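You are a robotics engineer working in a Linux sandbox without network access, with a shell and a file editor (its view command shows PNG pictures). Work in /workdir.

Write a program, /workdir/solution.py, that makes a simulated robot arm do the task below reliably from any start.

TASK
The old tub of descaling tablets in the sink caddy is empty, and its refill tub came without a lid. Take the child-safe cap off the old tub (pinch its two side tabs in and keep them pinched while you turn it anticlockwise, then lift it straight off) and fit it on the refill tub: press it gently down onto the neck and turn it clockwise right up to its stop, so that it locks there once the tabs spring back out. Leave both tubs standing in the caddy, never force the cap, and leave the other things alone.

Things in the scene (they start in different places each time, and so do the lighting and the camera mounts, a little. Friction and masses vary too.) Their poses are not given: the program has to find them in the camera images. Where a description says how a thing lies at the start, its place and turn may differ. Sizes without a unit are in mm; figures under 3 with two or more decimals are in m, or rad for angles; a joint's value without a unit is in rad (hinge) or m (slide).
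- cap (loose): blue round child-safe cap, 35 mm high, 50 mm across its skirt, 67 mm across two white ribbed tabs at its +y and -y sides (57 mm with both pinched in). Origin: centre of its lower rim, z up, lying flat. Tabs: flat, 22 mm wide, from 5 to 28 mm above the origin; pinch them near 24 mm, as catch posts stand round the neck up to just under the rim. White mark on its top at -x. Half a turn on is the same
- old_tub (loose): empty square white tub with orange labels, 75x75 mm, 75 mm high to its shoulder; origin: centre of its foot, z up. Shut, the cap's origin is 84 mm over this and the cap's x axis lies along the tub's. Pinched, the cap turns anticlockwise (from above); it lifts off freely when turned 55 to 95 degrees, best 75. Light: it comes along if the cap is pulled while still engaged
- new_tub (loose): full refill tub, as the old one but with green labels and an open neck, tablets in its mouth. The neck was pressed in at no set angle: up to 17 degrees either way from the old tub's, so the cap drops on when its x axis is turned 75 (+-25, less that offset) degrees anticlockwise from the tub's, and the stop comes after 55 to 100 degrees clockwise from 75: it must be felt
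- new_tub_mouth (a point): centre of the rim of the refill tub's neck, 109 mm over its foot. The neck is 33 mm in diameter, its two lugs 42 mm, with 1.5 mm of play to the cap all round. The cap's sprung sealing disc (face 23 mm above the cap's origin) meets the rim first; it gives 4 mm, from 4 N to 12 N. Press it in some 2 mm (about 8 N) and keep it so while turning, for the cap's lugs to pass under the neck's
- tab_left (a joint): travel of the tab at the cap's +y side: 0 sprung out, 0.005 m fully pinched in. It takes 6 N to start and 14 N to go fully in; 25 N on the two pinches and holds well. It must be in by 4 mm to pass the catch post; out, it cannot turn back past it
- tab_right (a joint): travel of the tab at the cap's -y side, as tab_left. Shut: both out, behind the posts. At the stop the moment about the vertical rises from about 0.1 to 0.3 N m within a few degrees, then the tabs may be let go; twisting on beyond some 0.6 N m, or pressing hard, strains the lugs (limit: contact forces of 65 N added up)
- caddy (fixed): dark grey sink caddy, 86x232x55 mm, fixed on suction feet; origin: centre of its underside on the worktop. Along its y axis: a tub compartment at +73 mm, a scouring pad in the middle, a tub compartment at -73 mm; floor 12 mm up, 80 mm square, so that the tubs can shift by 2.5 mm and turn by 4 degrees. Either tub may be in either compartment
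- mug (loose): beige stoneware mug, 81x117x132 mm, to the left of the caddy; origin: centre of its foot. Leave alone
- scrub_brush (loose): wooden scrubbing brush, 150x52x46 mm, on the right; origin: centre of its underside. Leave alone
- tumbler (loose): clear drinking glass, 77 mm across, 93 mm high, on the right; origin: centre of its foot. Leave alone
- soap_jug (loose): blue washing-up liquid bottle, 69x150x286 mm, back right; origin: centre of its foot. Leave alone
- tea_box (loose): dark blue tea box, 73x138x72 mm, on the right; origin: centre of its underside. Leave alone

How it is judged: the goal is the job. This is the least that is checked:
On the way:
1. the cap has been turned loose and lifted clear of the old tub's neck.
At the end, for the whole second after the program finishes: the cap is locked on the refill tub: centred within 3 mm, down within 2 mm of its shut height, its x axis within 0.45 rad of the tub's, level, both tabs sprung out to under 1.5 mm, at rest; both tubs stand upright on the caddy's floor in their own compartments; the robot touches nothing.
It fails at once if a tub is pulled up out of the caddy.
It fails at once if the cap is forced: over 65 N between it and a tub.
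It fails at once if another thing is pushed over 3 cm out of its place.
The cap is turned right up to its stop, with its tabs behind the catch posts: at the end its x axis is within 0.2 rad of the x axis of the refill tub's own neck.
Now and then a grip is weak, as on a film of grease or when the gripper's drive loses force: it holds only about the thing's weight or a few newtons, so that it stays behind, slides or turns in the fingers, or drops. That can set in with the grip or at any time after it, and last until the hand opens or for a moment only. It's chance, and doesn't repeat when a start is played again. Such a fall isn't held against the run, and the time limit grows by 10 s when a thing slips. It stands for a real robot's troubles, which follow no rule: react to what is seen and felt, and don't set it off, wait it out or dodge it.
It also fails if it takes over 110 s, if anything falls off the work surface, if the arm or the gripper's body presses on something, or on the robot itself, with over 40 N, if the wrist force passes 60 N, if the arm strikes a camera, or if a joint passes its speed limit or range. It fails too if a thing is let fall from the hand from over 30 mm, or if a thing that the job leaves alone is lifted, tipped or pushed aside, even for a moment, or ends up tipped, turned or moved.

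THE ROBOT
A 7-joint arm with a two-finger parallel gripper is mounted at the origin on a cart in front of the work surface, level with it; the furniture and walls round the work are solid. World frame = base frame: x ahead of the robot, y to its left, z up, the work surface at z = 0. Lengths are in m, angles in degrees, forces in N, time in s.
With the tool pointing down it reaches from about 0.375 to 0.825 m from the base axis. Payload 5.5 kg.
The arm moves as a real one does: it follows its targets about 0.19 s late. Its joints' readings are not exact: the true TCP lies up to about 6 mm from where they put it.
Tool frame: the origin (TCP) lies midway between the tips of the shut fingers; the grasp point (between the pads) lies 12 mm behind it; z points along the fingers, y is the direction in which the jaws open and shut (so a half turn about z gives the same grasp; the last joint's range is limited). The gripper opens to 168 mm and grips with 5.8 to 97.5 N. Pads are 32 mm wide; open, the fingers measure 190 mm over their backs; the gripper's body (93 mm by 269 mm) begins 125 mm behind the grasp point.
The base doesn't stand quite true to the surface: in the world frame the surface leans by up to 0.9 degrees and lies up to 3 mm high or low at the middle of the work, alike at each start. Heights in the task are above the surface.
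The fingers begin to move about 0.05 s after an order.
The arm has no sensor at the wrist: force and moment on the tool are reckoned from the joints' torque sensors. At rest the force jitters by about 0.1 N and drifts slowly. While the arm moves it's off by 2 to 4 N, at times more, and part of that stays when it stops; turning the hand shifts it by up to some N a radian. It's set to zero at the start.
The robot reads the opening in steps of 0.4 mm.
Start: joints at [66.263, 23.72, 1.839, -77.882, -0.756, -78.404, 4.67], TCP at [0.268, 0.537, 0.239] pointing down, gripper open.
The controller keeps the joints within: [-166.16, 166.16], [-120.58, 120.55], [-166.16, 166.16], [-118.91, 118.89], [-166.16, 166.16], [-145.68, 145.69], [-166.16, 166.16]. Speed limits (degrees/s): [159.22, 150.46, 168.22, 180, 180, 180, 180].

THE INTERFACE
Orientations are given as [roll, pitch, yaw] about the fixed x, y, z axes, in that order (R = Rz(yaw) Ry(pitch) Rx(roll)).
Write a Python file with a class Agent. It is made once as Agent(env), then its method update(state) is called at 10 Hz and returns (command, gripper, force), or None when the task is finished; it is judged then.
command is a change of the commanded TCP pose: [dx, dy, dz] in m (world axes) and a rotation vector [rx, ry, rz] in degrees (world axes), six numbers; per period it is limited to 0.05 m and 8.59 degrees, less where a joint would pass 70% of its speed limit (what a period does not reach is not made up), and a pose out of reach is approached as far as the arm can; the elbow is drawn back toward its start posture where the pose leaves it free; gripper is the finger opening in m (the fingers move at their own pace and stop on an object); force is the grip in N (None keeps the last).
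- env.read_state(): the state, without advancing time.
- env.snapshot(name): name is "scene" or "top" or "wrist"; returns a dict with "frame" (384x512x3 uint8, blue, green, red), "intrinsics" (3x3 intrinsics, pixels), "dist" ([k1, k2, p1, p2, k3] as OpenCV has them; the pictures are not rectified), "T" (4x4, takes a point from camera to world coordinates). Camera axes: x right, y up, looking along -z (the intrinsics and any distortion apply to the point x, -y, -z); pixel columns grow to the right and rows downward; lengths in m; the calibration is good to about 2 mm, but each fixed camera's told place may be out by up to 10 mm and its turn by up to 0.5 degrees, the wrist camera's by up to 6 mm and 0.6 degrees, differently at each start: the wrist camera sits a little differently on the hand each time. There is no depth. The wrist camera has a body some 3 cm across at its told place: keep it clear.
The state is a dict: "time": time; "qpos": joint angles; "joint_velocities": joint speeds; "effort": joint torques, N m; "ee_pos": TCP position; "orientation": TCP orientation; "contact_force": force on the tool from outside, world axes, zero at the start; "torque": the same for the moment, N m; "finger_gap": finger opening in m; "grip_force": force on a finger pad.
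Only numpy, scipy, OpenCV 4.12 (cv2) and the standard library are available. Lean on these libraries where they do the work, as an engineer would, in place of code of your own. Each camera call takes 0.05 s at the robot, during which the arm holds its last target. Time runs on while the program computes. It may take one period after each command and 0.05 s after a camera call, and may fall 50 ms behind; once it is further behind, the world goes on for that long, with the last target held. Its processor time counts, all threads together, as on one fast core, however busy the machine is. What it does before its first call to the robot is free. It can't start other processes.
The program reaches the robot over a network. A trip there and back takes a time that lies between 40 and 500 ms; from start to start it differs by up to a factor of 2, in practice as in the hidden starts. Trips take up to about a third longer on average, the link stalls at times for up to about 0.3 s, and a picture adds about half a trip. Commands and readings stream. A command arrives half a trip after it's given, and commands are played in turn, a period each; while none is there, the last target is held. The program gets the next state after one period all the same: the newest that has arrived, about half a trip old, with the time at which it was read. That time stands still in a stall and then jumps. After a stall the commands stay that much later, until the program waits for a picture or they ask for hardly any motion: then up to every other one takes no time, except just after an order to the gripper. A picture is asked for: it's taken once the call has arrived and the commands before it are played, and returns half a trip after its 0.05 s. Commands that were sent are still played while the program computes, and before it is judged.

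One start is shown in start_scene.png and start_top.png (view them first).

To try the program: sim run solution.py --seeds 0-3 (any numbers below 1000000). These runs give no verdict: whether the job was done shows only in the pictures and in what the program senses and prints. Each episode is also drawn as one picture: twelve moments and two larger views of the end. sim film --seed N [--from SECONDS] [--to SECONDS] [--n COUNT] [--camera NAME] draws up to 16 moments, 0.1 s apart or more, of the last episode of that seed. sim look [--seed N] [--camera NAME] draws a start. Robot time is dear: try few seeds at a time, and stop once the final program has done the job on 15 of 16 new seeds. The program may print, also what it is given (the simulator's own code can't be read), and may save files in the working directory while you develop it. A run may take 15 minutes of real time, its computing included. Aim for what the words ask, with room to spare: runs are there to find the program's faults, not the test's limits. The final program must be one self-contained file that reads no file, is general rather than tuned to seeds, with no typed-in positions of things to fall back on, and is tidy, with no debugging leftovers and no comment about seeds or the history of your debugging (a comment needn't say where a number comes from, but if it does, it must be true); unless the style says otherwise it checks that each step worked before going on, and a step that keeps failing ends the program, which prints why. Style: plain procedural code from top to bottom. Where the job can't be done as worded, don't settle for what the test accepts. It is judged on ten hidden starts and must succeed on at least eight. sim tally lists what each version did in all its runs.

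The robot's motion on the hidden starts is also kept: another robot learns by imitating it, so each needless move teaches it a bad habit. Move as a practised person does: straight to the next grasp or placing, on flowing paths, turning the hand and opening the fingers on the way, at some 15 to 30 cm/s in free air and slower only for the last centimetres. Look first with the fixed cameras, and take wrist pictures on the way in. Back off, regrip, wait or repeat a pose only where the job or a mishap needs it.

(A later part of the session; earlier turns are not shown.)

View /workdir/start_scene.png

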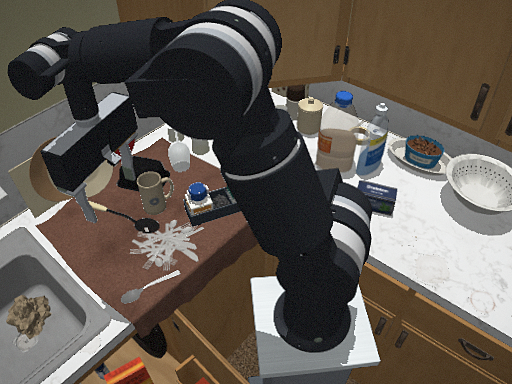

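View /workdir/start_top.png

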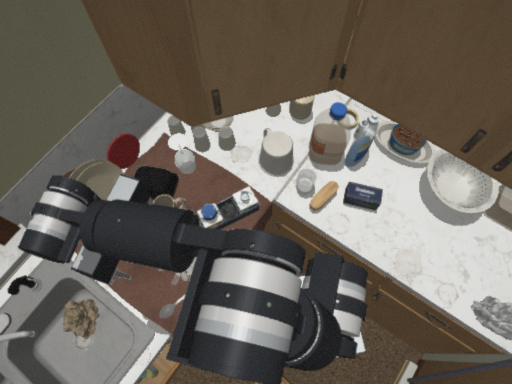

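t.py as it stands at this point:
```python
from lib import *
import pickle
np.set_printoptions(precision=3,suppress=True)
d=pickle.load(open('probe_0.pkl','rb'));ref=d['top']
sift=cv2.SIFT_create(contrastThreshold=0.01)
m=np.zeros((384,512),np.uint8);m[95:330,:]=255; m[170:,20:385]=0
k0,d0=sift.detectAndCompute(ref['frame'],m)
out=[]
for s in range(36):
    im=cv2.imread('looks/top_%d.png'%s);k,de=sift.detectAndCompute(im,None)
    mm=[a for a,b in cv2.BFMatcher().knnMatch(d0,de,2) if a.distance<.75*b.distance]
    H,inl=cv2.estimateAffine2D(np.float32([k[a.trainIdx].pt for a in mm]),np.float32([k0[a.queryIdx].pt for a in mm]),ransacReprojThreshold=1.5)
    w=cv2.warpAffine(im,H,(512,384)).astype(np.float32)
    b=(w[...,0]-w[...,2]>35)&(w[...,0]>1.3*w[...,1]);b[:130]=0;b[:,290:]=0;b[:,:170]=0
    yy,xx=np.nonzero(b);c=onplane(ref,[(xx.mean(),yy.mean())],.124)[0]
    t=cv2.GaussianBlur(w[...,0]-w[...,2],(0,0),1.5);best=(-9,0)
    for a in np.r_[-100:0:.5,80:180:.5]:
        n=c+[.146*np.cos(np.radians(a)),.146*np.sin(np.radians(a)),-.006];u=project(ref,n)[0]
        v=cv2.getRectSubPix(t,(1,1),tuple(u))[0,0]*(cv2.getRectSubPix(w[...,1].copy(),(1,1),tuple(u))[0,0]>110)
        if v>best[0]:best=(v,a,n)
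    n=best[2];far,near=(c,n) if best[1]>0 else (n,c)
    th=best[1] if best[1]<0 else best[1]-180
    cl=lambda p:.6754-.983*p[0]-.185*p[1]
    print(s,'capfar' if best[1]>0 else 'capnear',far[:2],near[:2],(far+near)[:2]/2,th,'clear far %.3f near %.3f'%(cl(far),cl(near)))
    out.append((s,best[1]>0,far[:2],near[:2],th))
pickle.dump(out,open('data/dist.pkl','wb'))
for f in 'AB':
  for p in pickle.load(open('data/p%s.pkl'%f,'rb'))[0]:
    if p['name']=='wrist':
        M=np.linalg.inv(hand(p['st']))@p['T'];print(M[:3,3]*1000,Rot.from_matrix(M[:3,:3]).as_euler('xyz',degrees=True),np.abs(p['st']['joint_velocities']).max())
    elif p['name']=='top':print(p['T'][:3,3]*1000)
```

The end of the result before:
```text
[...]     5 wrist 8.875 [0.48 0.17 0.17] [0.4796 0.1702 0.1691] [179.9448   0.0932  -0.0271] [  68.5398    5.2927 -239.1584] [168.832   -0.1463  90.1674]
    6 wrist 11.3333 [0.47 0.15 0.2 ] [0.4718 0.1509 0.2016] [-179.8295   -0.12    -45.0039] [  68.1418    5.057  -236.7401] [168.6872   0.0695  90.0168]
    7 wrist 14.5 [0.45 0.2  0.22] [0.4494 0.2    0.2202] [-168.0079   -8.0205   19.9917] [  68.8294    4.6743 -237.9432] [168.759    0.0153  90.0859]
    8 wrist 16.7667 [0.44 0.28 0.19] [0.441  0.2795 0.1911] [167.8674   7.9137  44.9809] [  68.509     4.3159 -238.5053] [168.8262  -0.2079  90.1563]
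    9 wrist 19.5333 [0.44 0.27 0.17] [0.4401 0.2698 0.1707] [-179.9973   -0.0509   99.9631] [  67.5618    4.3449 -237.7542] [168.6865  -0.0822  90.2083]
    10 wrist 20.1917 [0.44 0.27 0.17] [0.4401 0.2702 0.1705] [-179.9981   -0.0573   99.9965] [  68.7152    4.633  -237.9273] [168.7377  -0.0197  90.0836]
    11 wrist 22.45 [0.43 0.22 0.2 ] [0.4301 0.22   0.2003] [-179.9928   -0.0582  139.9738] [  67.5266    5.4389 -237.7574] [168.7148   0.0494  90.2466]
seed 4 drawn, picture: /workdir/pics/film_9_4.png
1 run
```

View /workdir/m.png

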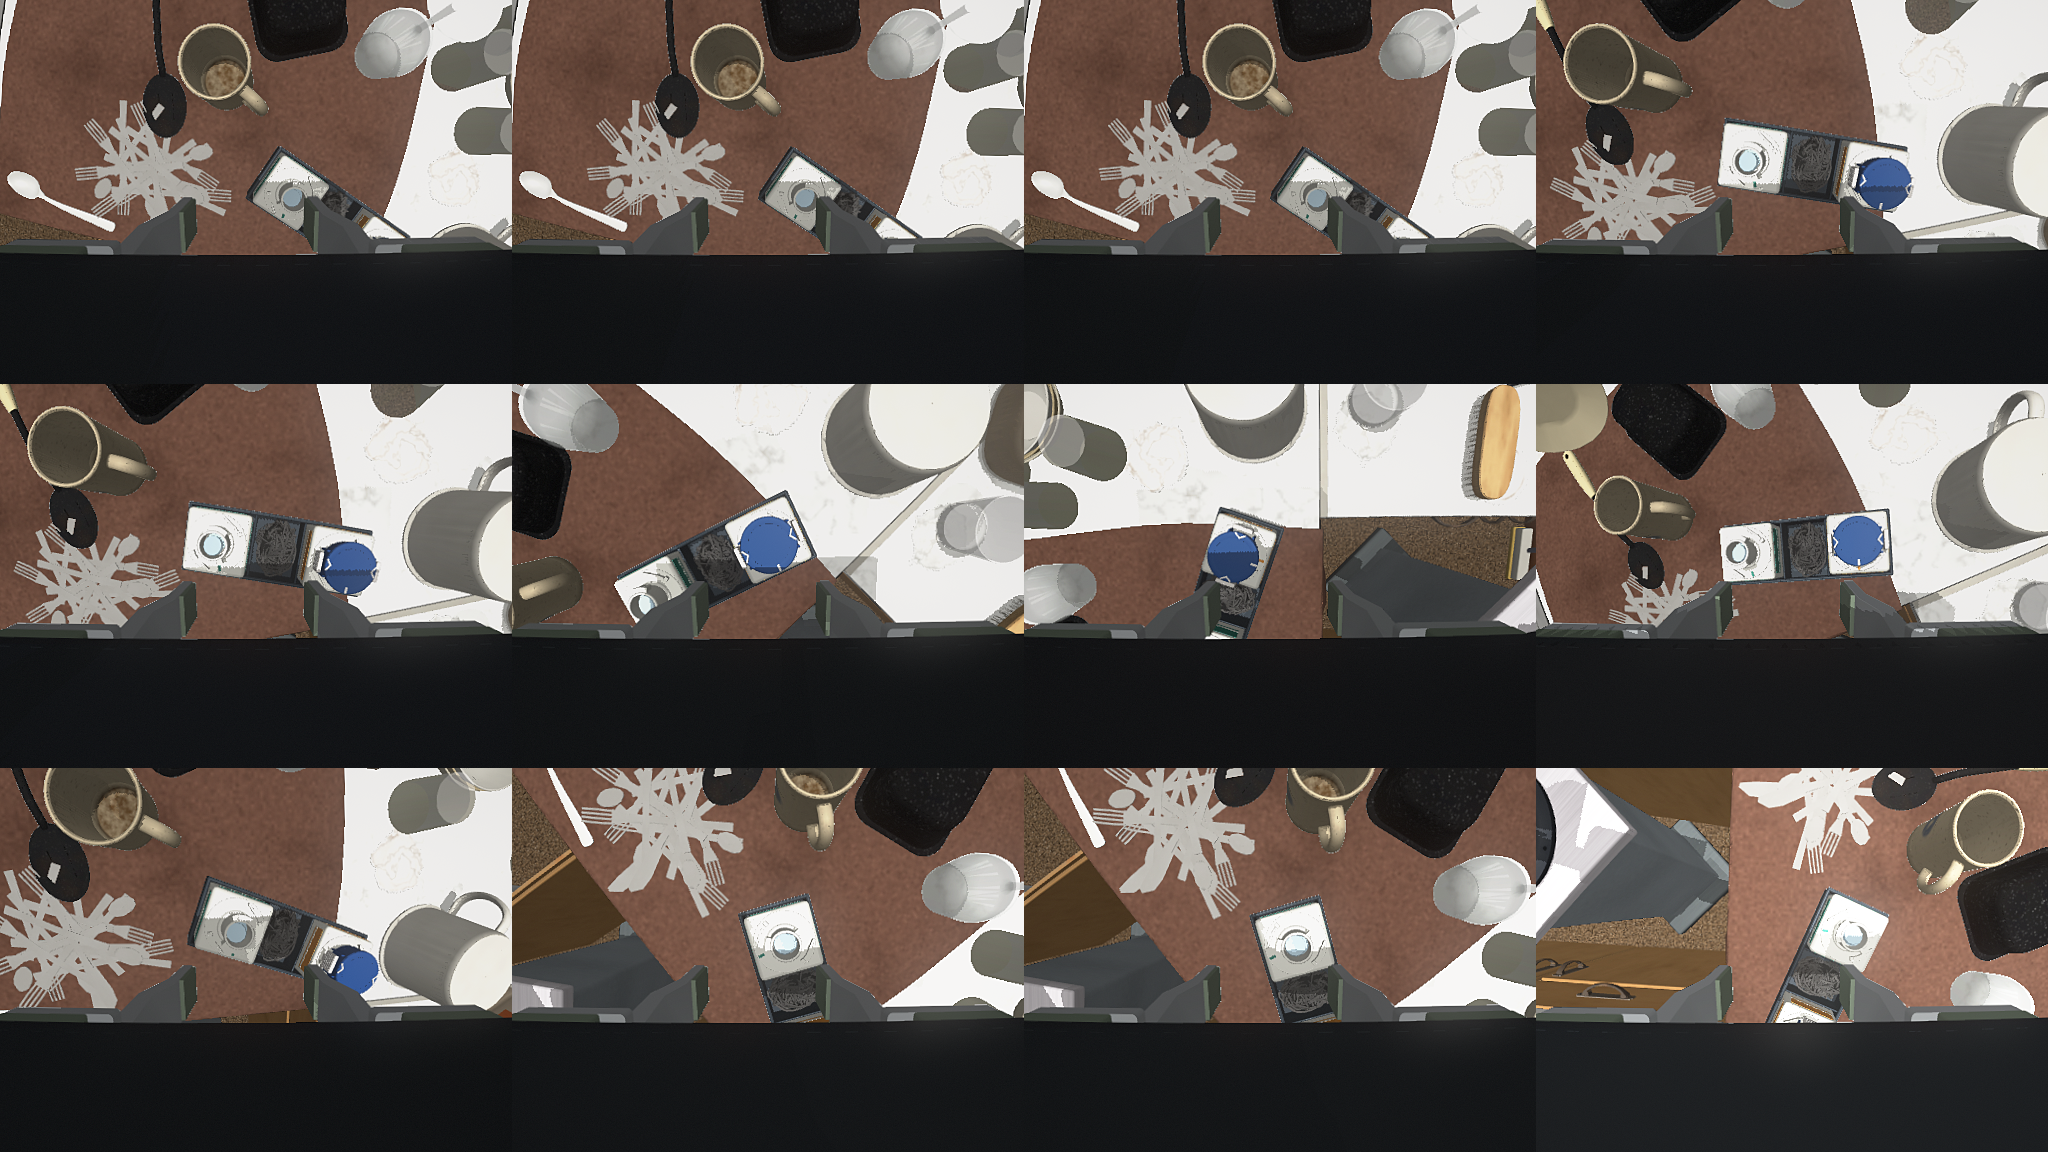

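```bash
cd /workdir; for s in $(seq 0 23); do p=$(sim look --seed $s --camera wrist | awk '{print $2}'); cp $p looks/wrist_$s.png; done; python3 -c "
import pickle,cv2,numpy as np
np.set_printoptions(precision=2,suppress=True,linewidth=200)
P,L=pickle.load(open('data/pE.pkl','rb'))
for st,p,R in L[10:50]: print(round(st['time'],2),p*1000,st['ee_pos']*1000,st['contact_force'],st['torque'],st['finger_gap'])
o=[]
for f in [cv2.imread('looks/wrist_%d.png'%s)[185:275,335:415] for s in range(24)]+[P[k]['frame'][185:275,285:365] for k in (0,3,5,6,7,8,9,11)]:
    g=f.astype(float);g=g[...,1]-(g[...,0]+g[...,2])/2
    a=np.hstack([(255*(f/255.)**.7).astype(np.uint8),cv2.cvtColor(np.clip(100+g*8,0,255).astype(np.uint8),cv2.COLOR_GRAY2BGR)])
    o.append(cv2.resize(a,None,fx=2.5,fy=2.5,interpolation=cv2.INTER_NEAREST))
cv2.imwrite('m.png',np.vstack([np.hstack(o[k*4:k*4+4]) for k in range(8)]))"
```

View /workdir/m.png

```text
0.8 [355.46 417.78 227.65] [285.95 512.55 236.35] [ 1.17  2.8  -0.81] [ 0.48 -0.17  0.1 ] 0.09025
0.9 [366.58 402.66 226.34] [294.35 501.54 235.68] [ 2.3   3.05 -1.15] [ 0.51 -0.33  0.16] 0.089889
1.0 [377.24 388.16 225.07] [303.57 489.11 234.61] [2.03 4.04 0.35] [ 0.59 -0.32  0.16] 0.089889
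1.1 [387.22 374.59 223.89] [313.67 475.49 233.4 ] [1.45 2.45 0.73] [ 0.31 -0.22  0.1 ] 0.089889
1.2 [396.29 362.25 222.81] [324.36 461.05 232.12] [1.54 1.75 0.36] [ 0.23 -0.24  0.1 ] 0.089889
1.3 [404.22 351.47 221.87] [335.45 446.04 230.8 ] [1.02 2.27 0.59] [ 0.29 -0.16  0.07] 0.089889
1.4 [410.78 342.54 221.09] [346.73 430.69 229.48] [1.16 2.1  1.7 ] [ 0.22 -0.18  0.08] 0.089889
1.5 [415.75 335.78 220.5 ] [357.97 415.36 228.18] [0.92 1.39 1.2 ] [ 0.13 -0.13  0.05] 0.089889
1.6 [418.9  331.5  220.13] [368.91 400.39 226.9 ] [-0.57  1.51  0.48] [ 0.21  0.09 -0.03] 0.089889
1.7 [420. 330. 220.] [379.38 386.04 225.65] [ 0.91  1.01 -1.29] [ 0.24 -0.13  0.05] 0.089889
1.8 [420. 330. 220.] [389.09 372.92 224.46] [ 1.12  0.78 -0.21] [ 0.14 -0.15  0.06] 0.089889
1.9 [420. 330. 220.] [397.76 361.11 223.33] [ 0.16  1.4  -0.07] [ 0.23 -0.01 -0.  ] 0.089889
2.0 [420. 330. 220.] [405.26 350.82 222.32] [ 1.07  1.55 -0.37] [ 0.27 -0.16  0.05] 0.089889
2.1 [420. 330. 220.] [411.4  342.38 221.53] [0.68 1.24 0.27] [ 0.2  -0.09  0.03] 0.089889
2.2 [421.29 326.13 218.71] [415.91 336.17 220.98] [0.18 1.98 0.52] [ 0.29 -0.01  0.  ] 0.089889
4.29 [424.69 315.94 215.31] [420.17 330.23 220.52] [-0.36  2.46  0.98] [ 0.31  0.05 -0.01] 0.089889
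4.39 [429.49 301.52 210.51] [420.17 330.23 220.52] [-0.37  2.49  0.95] [ 0.32  0.05 -0.01] 0.089889
4.49 [435. 285. 205.] [420.14 330.24 220.52] [-0.37  2.51  0.97] [ 0.31  0.05 -0.01] 0.089889
4.59 [440.51 268.48 199.49] [420.17 330.21 220.51] [-0.38  2.49  0.99] [ 0.32  0.06 -0.01] 0.089889
4.69 [445.31 254.06 194.69] [420.17 330.22 220.51] [-0.36  2.84  1.11] [ 0.36  0.06 -0.01] 0.089889
4.79 [448.71 243.87 191.29] [420.53 329.45 219.87] [-0.18  2.47  1.99] [0.27 0.01 0.01] 0.089889
4.89 [450. 240. 190.] [422.06 325.12 217.82] [-0.06  4.84  1.55] [ 0.58 -0.02  0.06] 0.089889
4.99 [450. 240. 190.] [425.9  313.76 214.34] [0.12 4.01 0.11] [ 0.58 -0.03  0.04] 0.089889
5.09 [450. 240. 190.] [431.17 298.25 209.8 ] [0.53 4.7  0.34] [ 0.67 -0.08  0.02] 0.089889
5.19 [450. 240. 190.] [436.48 282.27 204.69] [1.25 3.41 0.37] [ 0.49 -0.18  0.04] 0.089889
5.29 [450. 240. 190.] [441.69 266.62 200.08] [1.52 2.03 1.55] [ 0.23 -0.2   0.04] 0.089889
5.39 [450.7  238.37 189.53] [446.15 253.28 196.5 ] [0.95 2.71 0.16] [ 0.44 -0.13 -0.03] 0.089889
6.82 [452.61 233.9  188.26] [450.05 240.14 189.96] [1.29 2.67 0.46] [ 0.37 -0.19  0.01] 0.089889
6.92 [455.48 227.22 186.35] [450.04 240.16 190.01] [1.32 2.58 0.41] [ 0.36 -0.19  0.03] 0.089889
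7.02 [459.02 218.96 183.99] [450.1  240.19 190.26] [1.27 2.45 0.33] [ 0.35 -0.19  0.02] 0.089889
7.12 [462.96 209.76 181.36] [450.14 240.24 190.45] [1.31 2.35 0.33] [ 0.34 -0.21  0.02] 0.089889
7.22 [467.04 200.24 178.64] [450.16 240.2  190.52] [1.3  2.58 0.33] [ 0.36 -0.2   0.03] 0.089889
7.32 [470.98 191.04 176.01] [450.51 239.58 190.36] [1.62 2.92 0.46] [ 0.41 -0.24  0.04] 0.089889
7.42 [474.52 182.78 173.65] [451.49 237.79 189.84] [0.96 3.6  0.12] [ 0.53 -0.14 -0.01] 0.089889
7.52 [477.39 176.1  171.74] [453.62 234.4  189.31] [-0.36  4.73 -0.87] [ 0.72  0.02 -0.08] 0.089889
7.62 [479.3  171.63 170.47] [457.02 227.67 188.63] [ 0.6   4.18 -0.98] [ 0.68 -0.13 -0.05] 0.089889
7.72 [480. 170. 170.] [460.74 219.19 186.64] [ 0.99  3.67 -0.97] [ 0.6  -0.18 -0.05] 0.089889
7.82 [480. 170. 170.] [464.58 210.05 183.93] [ 2.66  3.95 -1.37] [ 0.67 -0.43 -0.01] 0.089889
7.92 [480. 170. 170.] [468.5  200.73 181.16] [ 1.99  5.31 -0.32] [ 0.81 -0.29 -0.11] 0.089889
8.02 [480. 170. 170.] [472.32 191.7  178.55] [ 1.61  5.5  -0.06] [ 0.84 -0.24 -0.17] 0.089889
```

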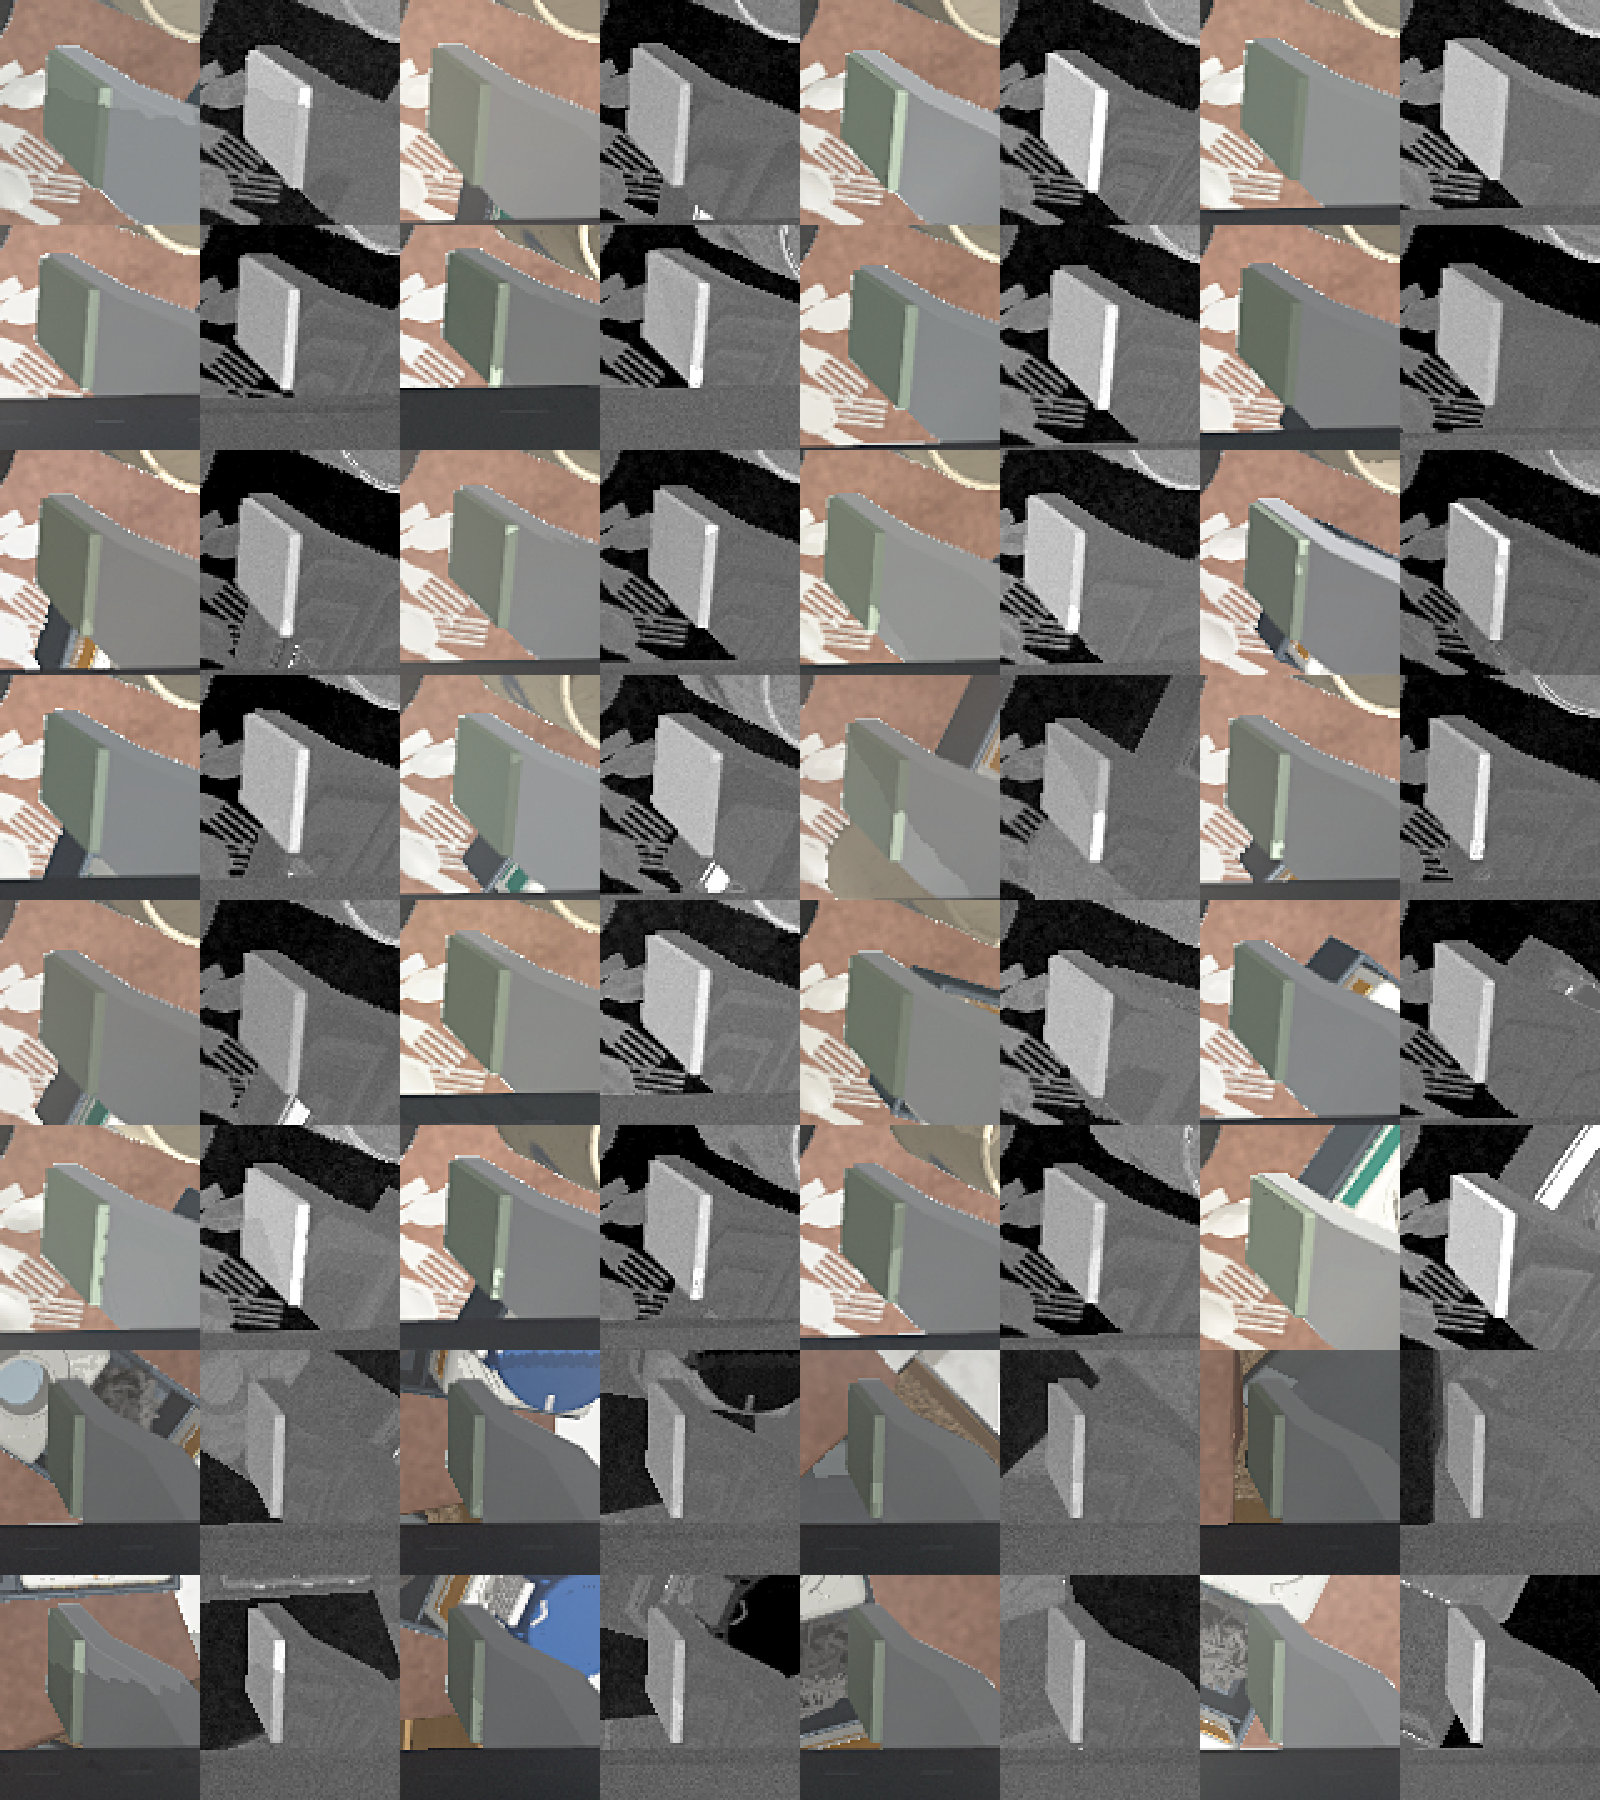

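```bash
cd /workdir; cat > cal.py <<'E'
import numpy as np, cv2, pickle, itertools, sys
from scipy.spatial.transform import Rotation as Rot
from scipy.optimize import least_squares
np.set_printoptions(precision=2,suppress=True,linewidth=200)
def pose(p,rv):
    T=np.eye(4);T[:3,:3]=cv2.Rodrigues(np.asarray(rv,float))[0];T[:3,3]=p;return T
M0=np.eye(4);M0[:3,:3]=Rot.from_euler('xyz',[168.737,-.025,90.08],degrees=True).as_matrix();M0[:3,3]=[.06875,.0046,-.2379]
def proj(p,T,P):
    c=(P-T[:3,3])@T[:3,:3];n=c[:,:2]/c[:,2:]*[-1,1];n=n*(1+p['dist'][0]*(n*n).sum(1))[:,None];K=p['intrinsics']
    return n*[K[0,0],K[1,1]]+K[:2,2]
def tr(T,P):return P@T[:3,:3].T+T[:3,3]
def hull(uv,step=2.):
    h=cv2.convexHull(uv.astype(np.float32),returnPoints=False)[:,0];W=[];N=[]
    c=uv[h].mean(0)
    for i,j in zip(h,np.roll(h,-1)):
        d=uv[j]-uv[i];l=np.hypot(*d);n=np.array([d[1],-d[0]])/l
        if n@(uv[i]-c)<0:n=-n
        k=max(1,int(l/step))
        for t in (np.arange(k)+.5)/k:
            w=np.zeros(len(uv));w[i]=1-t;w[j]=t;W.append(w);N.append(n)
    return np.array(W),np.array(N)
def edges(ch,u,n,r,thr):
    s=np.arange(-r-1,r+1.01,.25);q=(u[:,None]+n[:,None]*s[None,:,None]).astype(np.float32)
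    v=cv2.remap(ch,q[...,0],q[...,1],cv2.INTER_LINEAR);g=v[:,:-8]-v[:,8:];s=s[4:-4]
    k=g.argmax(1);m=g.max(1);w=np.clip(g-.6*m[:,None],0,None)*(np.abs(s[None]-s[k][:,None])<1.3)
    o=(w*s).sum(1)/(w.sum(1)+1e-9);return u+n*o[:,None],(m>thr)&(k>0)&(k<len(s)-1)
A=np.linspace(0,2*np.pi,48,endpoint=False)
def padv(gap,s,d): return np.array(list(itertools.product((-d[0],d[0]),(s*gap/2,s*(gap/2+d[1])),(-d[2],-d[3]))))
def capv(d): return np.r_[np.c_[d[0]*np.cos(A),d[0]*np.sin(A),0*A+d[1]],np.c_[d[2]*np.cos(A),d[2]*np.sin(A),0*A]]
def tubv(d):
    q=np.array([(sx*(d[0]-.006)+sx*.006*np.cos(a),sy*(d[0]-.006)+sy*.006*np.sin(a)) for sx in(-1,1) for sy in (-1,1) for a in np.linspace(0,np.pi/2,4)])
    return np.r_[np.c_[q,0*q[:,0]+d[1]],np.c_[q,0*q[:,0]+d[2]]]
def chans(f):
    f=f.astype(np.float32);b,g,r=cv2.split(f)
    return dict(pad=np.clip(g-(b+r)/2,0,12),cap=b-r,tub=np.minimum(np.minimum(b,r),130))
if __name__=='__main__':
  for name,idx,c0,n0,th in (('E',(2,4,5,6,7,8,10,11),(.525,.156),(.462,.288),25.),('A',(0,1,4),(.564,.177),(.483,.299),34.)):
    P=[pickle.load(open('data/p%s.pkl'%name,'rb'))[0][k] for k in idx]
    for p in P:p['ch']=chans(p['frame']);p['H']=p['T']@np.linalg.inv(M0)
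    # mount from pads
    def un(x):return M0@pose(x[:3]/1e3,np.radians(x[3:6])),x[6:10]/1e3
    x=np.r_[np.zeros(6),16,3,1,40];x0=x.copy();sg=np.r_[4,4,4,.4,.4,.4,.5,2,.01,10]
    for r in (12,8,5,3,2,2):
        ob=[]
        for p in P:
            M,d=un(x)
            for s in(-1,1):
                V=padv(.0899,s,d);W,N=hull(proj(p,M,V));e,ok=edges(p['ch']['pad'],proj(p,M,W@V),N,r,4);ob.append((p,s,W[ok],N[ok],e[ok]))
        def res(x):
            M,d=un(x);return np.r_[np.concatenate([((proj(p,M,W@padv(.0899,s,d))-e)*N).sum(1) for p,s,W,N,e in ob])/(r/4),(x-x0)/sg*2]
        o=least_squares(res,x,loss='soft_l1');x=o.x
    print(name,'mount',x,np.median(np.abs(o.fun))/2, 'cam in hand',un(x)[0][:3,3]*1e3)
    xm=x;M,pd=un(x)
    # objects, per view
    out=[]
    for p in P:
        T=p['H']@M;im=cv2.resize(p['frame'],None,fx=4,fy=4,interpolation=cv2.INTER_CUBIC);line=''
        fm=np.zeros((384,512),np.uint8);fm[250:]=1
        for s in(-1,1):
            V=padv(.0899,s,pd);uv=proj(p,M,V);cv2.polylines(im,[(cv2.convexHull(uv.astype(np.float32))*4+1.5).round().astype(int)],True,(0,0,255))
            V=np.array(list(itertools.product((-.018,.018),(s*.043,s*.06),(0,-.04)))+list(itertools.product((-.02,.02),(s*.043,s*.09),(-.13,))));cv2.fillConvexPoly(fm,cv2.convexHull(proj(p,M,V).astype(np.int32)),1)
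        for kind,V,x,thr in (('cap',capv([.025,.035,.025]),np.r_[np.array(c0)*1e3,96,th],20),('tub',tubv([.0375,.075,.069]),np.r_[np.array(n0)*1e3,12,th],25)):
            x0=x.copy();f=lambda x:pose(x[:3]/1e3,[0,0,np.radians(x[3])])
            for r in (16,10,5,3,2,2):
                W,N=hull(proj(p,T,tr(f(x),V)));u=proj(p,T,tr(f(x),W@V));e,ok=edges(p['ch'][kind],u,N,r,thr)
                ok&=fm[np.clip(u[:,1].astype(int),0,383),np.clip(u[:,0].astype(int),0,511)]==0
                o=least_squares(lambda x:np.r_[((proj(p,T,tr(f(x),W[ok]@V))-e[ok])*N[ok]).sum(1)/(r/4),(x-x0)/[30,30,10 if r<6 else 1,10]],x,loss='cauchy');x=o.x
            line+=' %s %s n=%d med %.2f'%(kind,x,ok.sum(),np.median(np.abs(o.fun))/2)
            for a in e[ok]:cv2.circle(im,tuple((a*4+1.5).round().astype(int)),1,(0,255,0),-1)
            for a in u:cv2.circle(im,tuple((a*4+1.5).round().astype(int)),1,(0,0,255),-1)
        print(line);out.append(im[420:1020,640:1640])
    out+=[out[0]*0]*(len(out)%2)
    cv2.imwrite('m%s.png'%name,np.vstack([np.hstack(out[k:k+2]) for k in range(0,len(out),2)]))
E
python3 cal.py
```

View /workdir/mE.png

```text
E mount [-0.81 -3.01  4.57  0.27 -0.15 -0.25 14.69  2.91  1.   45.47] 0.12375960998433284 cam in hand [  66.69    3.79 -242.97]
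 cap [525. 156.  96.  25.] n=0 med 0.00 tub [460.16 294.42   3.18  25.72] n=85 med 0.09
 cap [522.96 163.86  98.8   28.69] n=36 med 0.47 tub [458.78 295.16   5.96  25.78] n=119 med 0.20
 cap [522.89 163.94 116.76  25.  ] n=43 med 0.10 tub [456.5  297.23   1.13  25.79] n=52 med 0.09
 cap [520.09 159.48 117.7   24.97] n=44 med 0.21 tub [459.23 293.62  12.3   24.99] n=4 med 0.05
 cap [519.84 163.55 121.08  25.  ] n=43 med 0.09 tub [457.95 296.15   2.85  25.72] n=94 med 0.13
 cap [529.65 147.2  100.77  24.76] n=19 med 0.24 tub [458.72 294.07   3.13  25.7 ] n=111 med 0.14
 cap [525. 156.  96.  25.] n=0 med 0.00 tub [459.16 295.13   4.87  25.67] n=117 med 0.17
 cap [525. 156.  96.  25.] n=0 med 0.00 tub [458.76 295.4    6.6   25.56] n=65 med 0.12
A mount [-3.91  2.9  -0.78  0.24 -0.6  -0.16 14.7   2.87  1.   44.94] 0.11032573275967171 cam in hand [  71.45    0.69 -236.58]
 cap [559.75 190.76 105.61  35.39] n=51 med 0.37 tub [479.77 307.27   6.24  33.36] n=101 med 0.19
 cap [560.25 188.59 102.23  33.35] n=48 med 0.40 tub [478.37 306.25   3.99  33.57] n=122 med 0.21
 cap [564. 177.  96.  34.] n=0 med 0.00 tub [478.99 306.71   6.14  33.29] n=118 med 0.15
```

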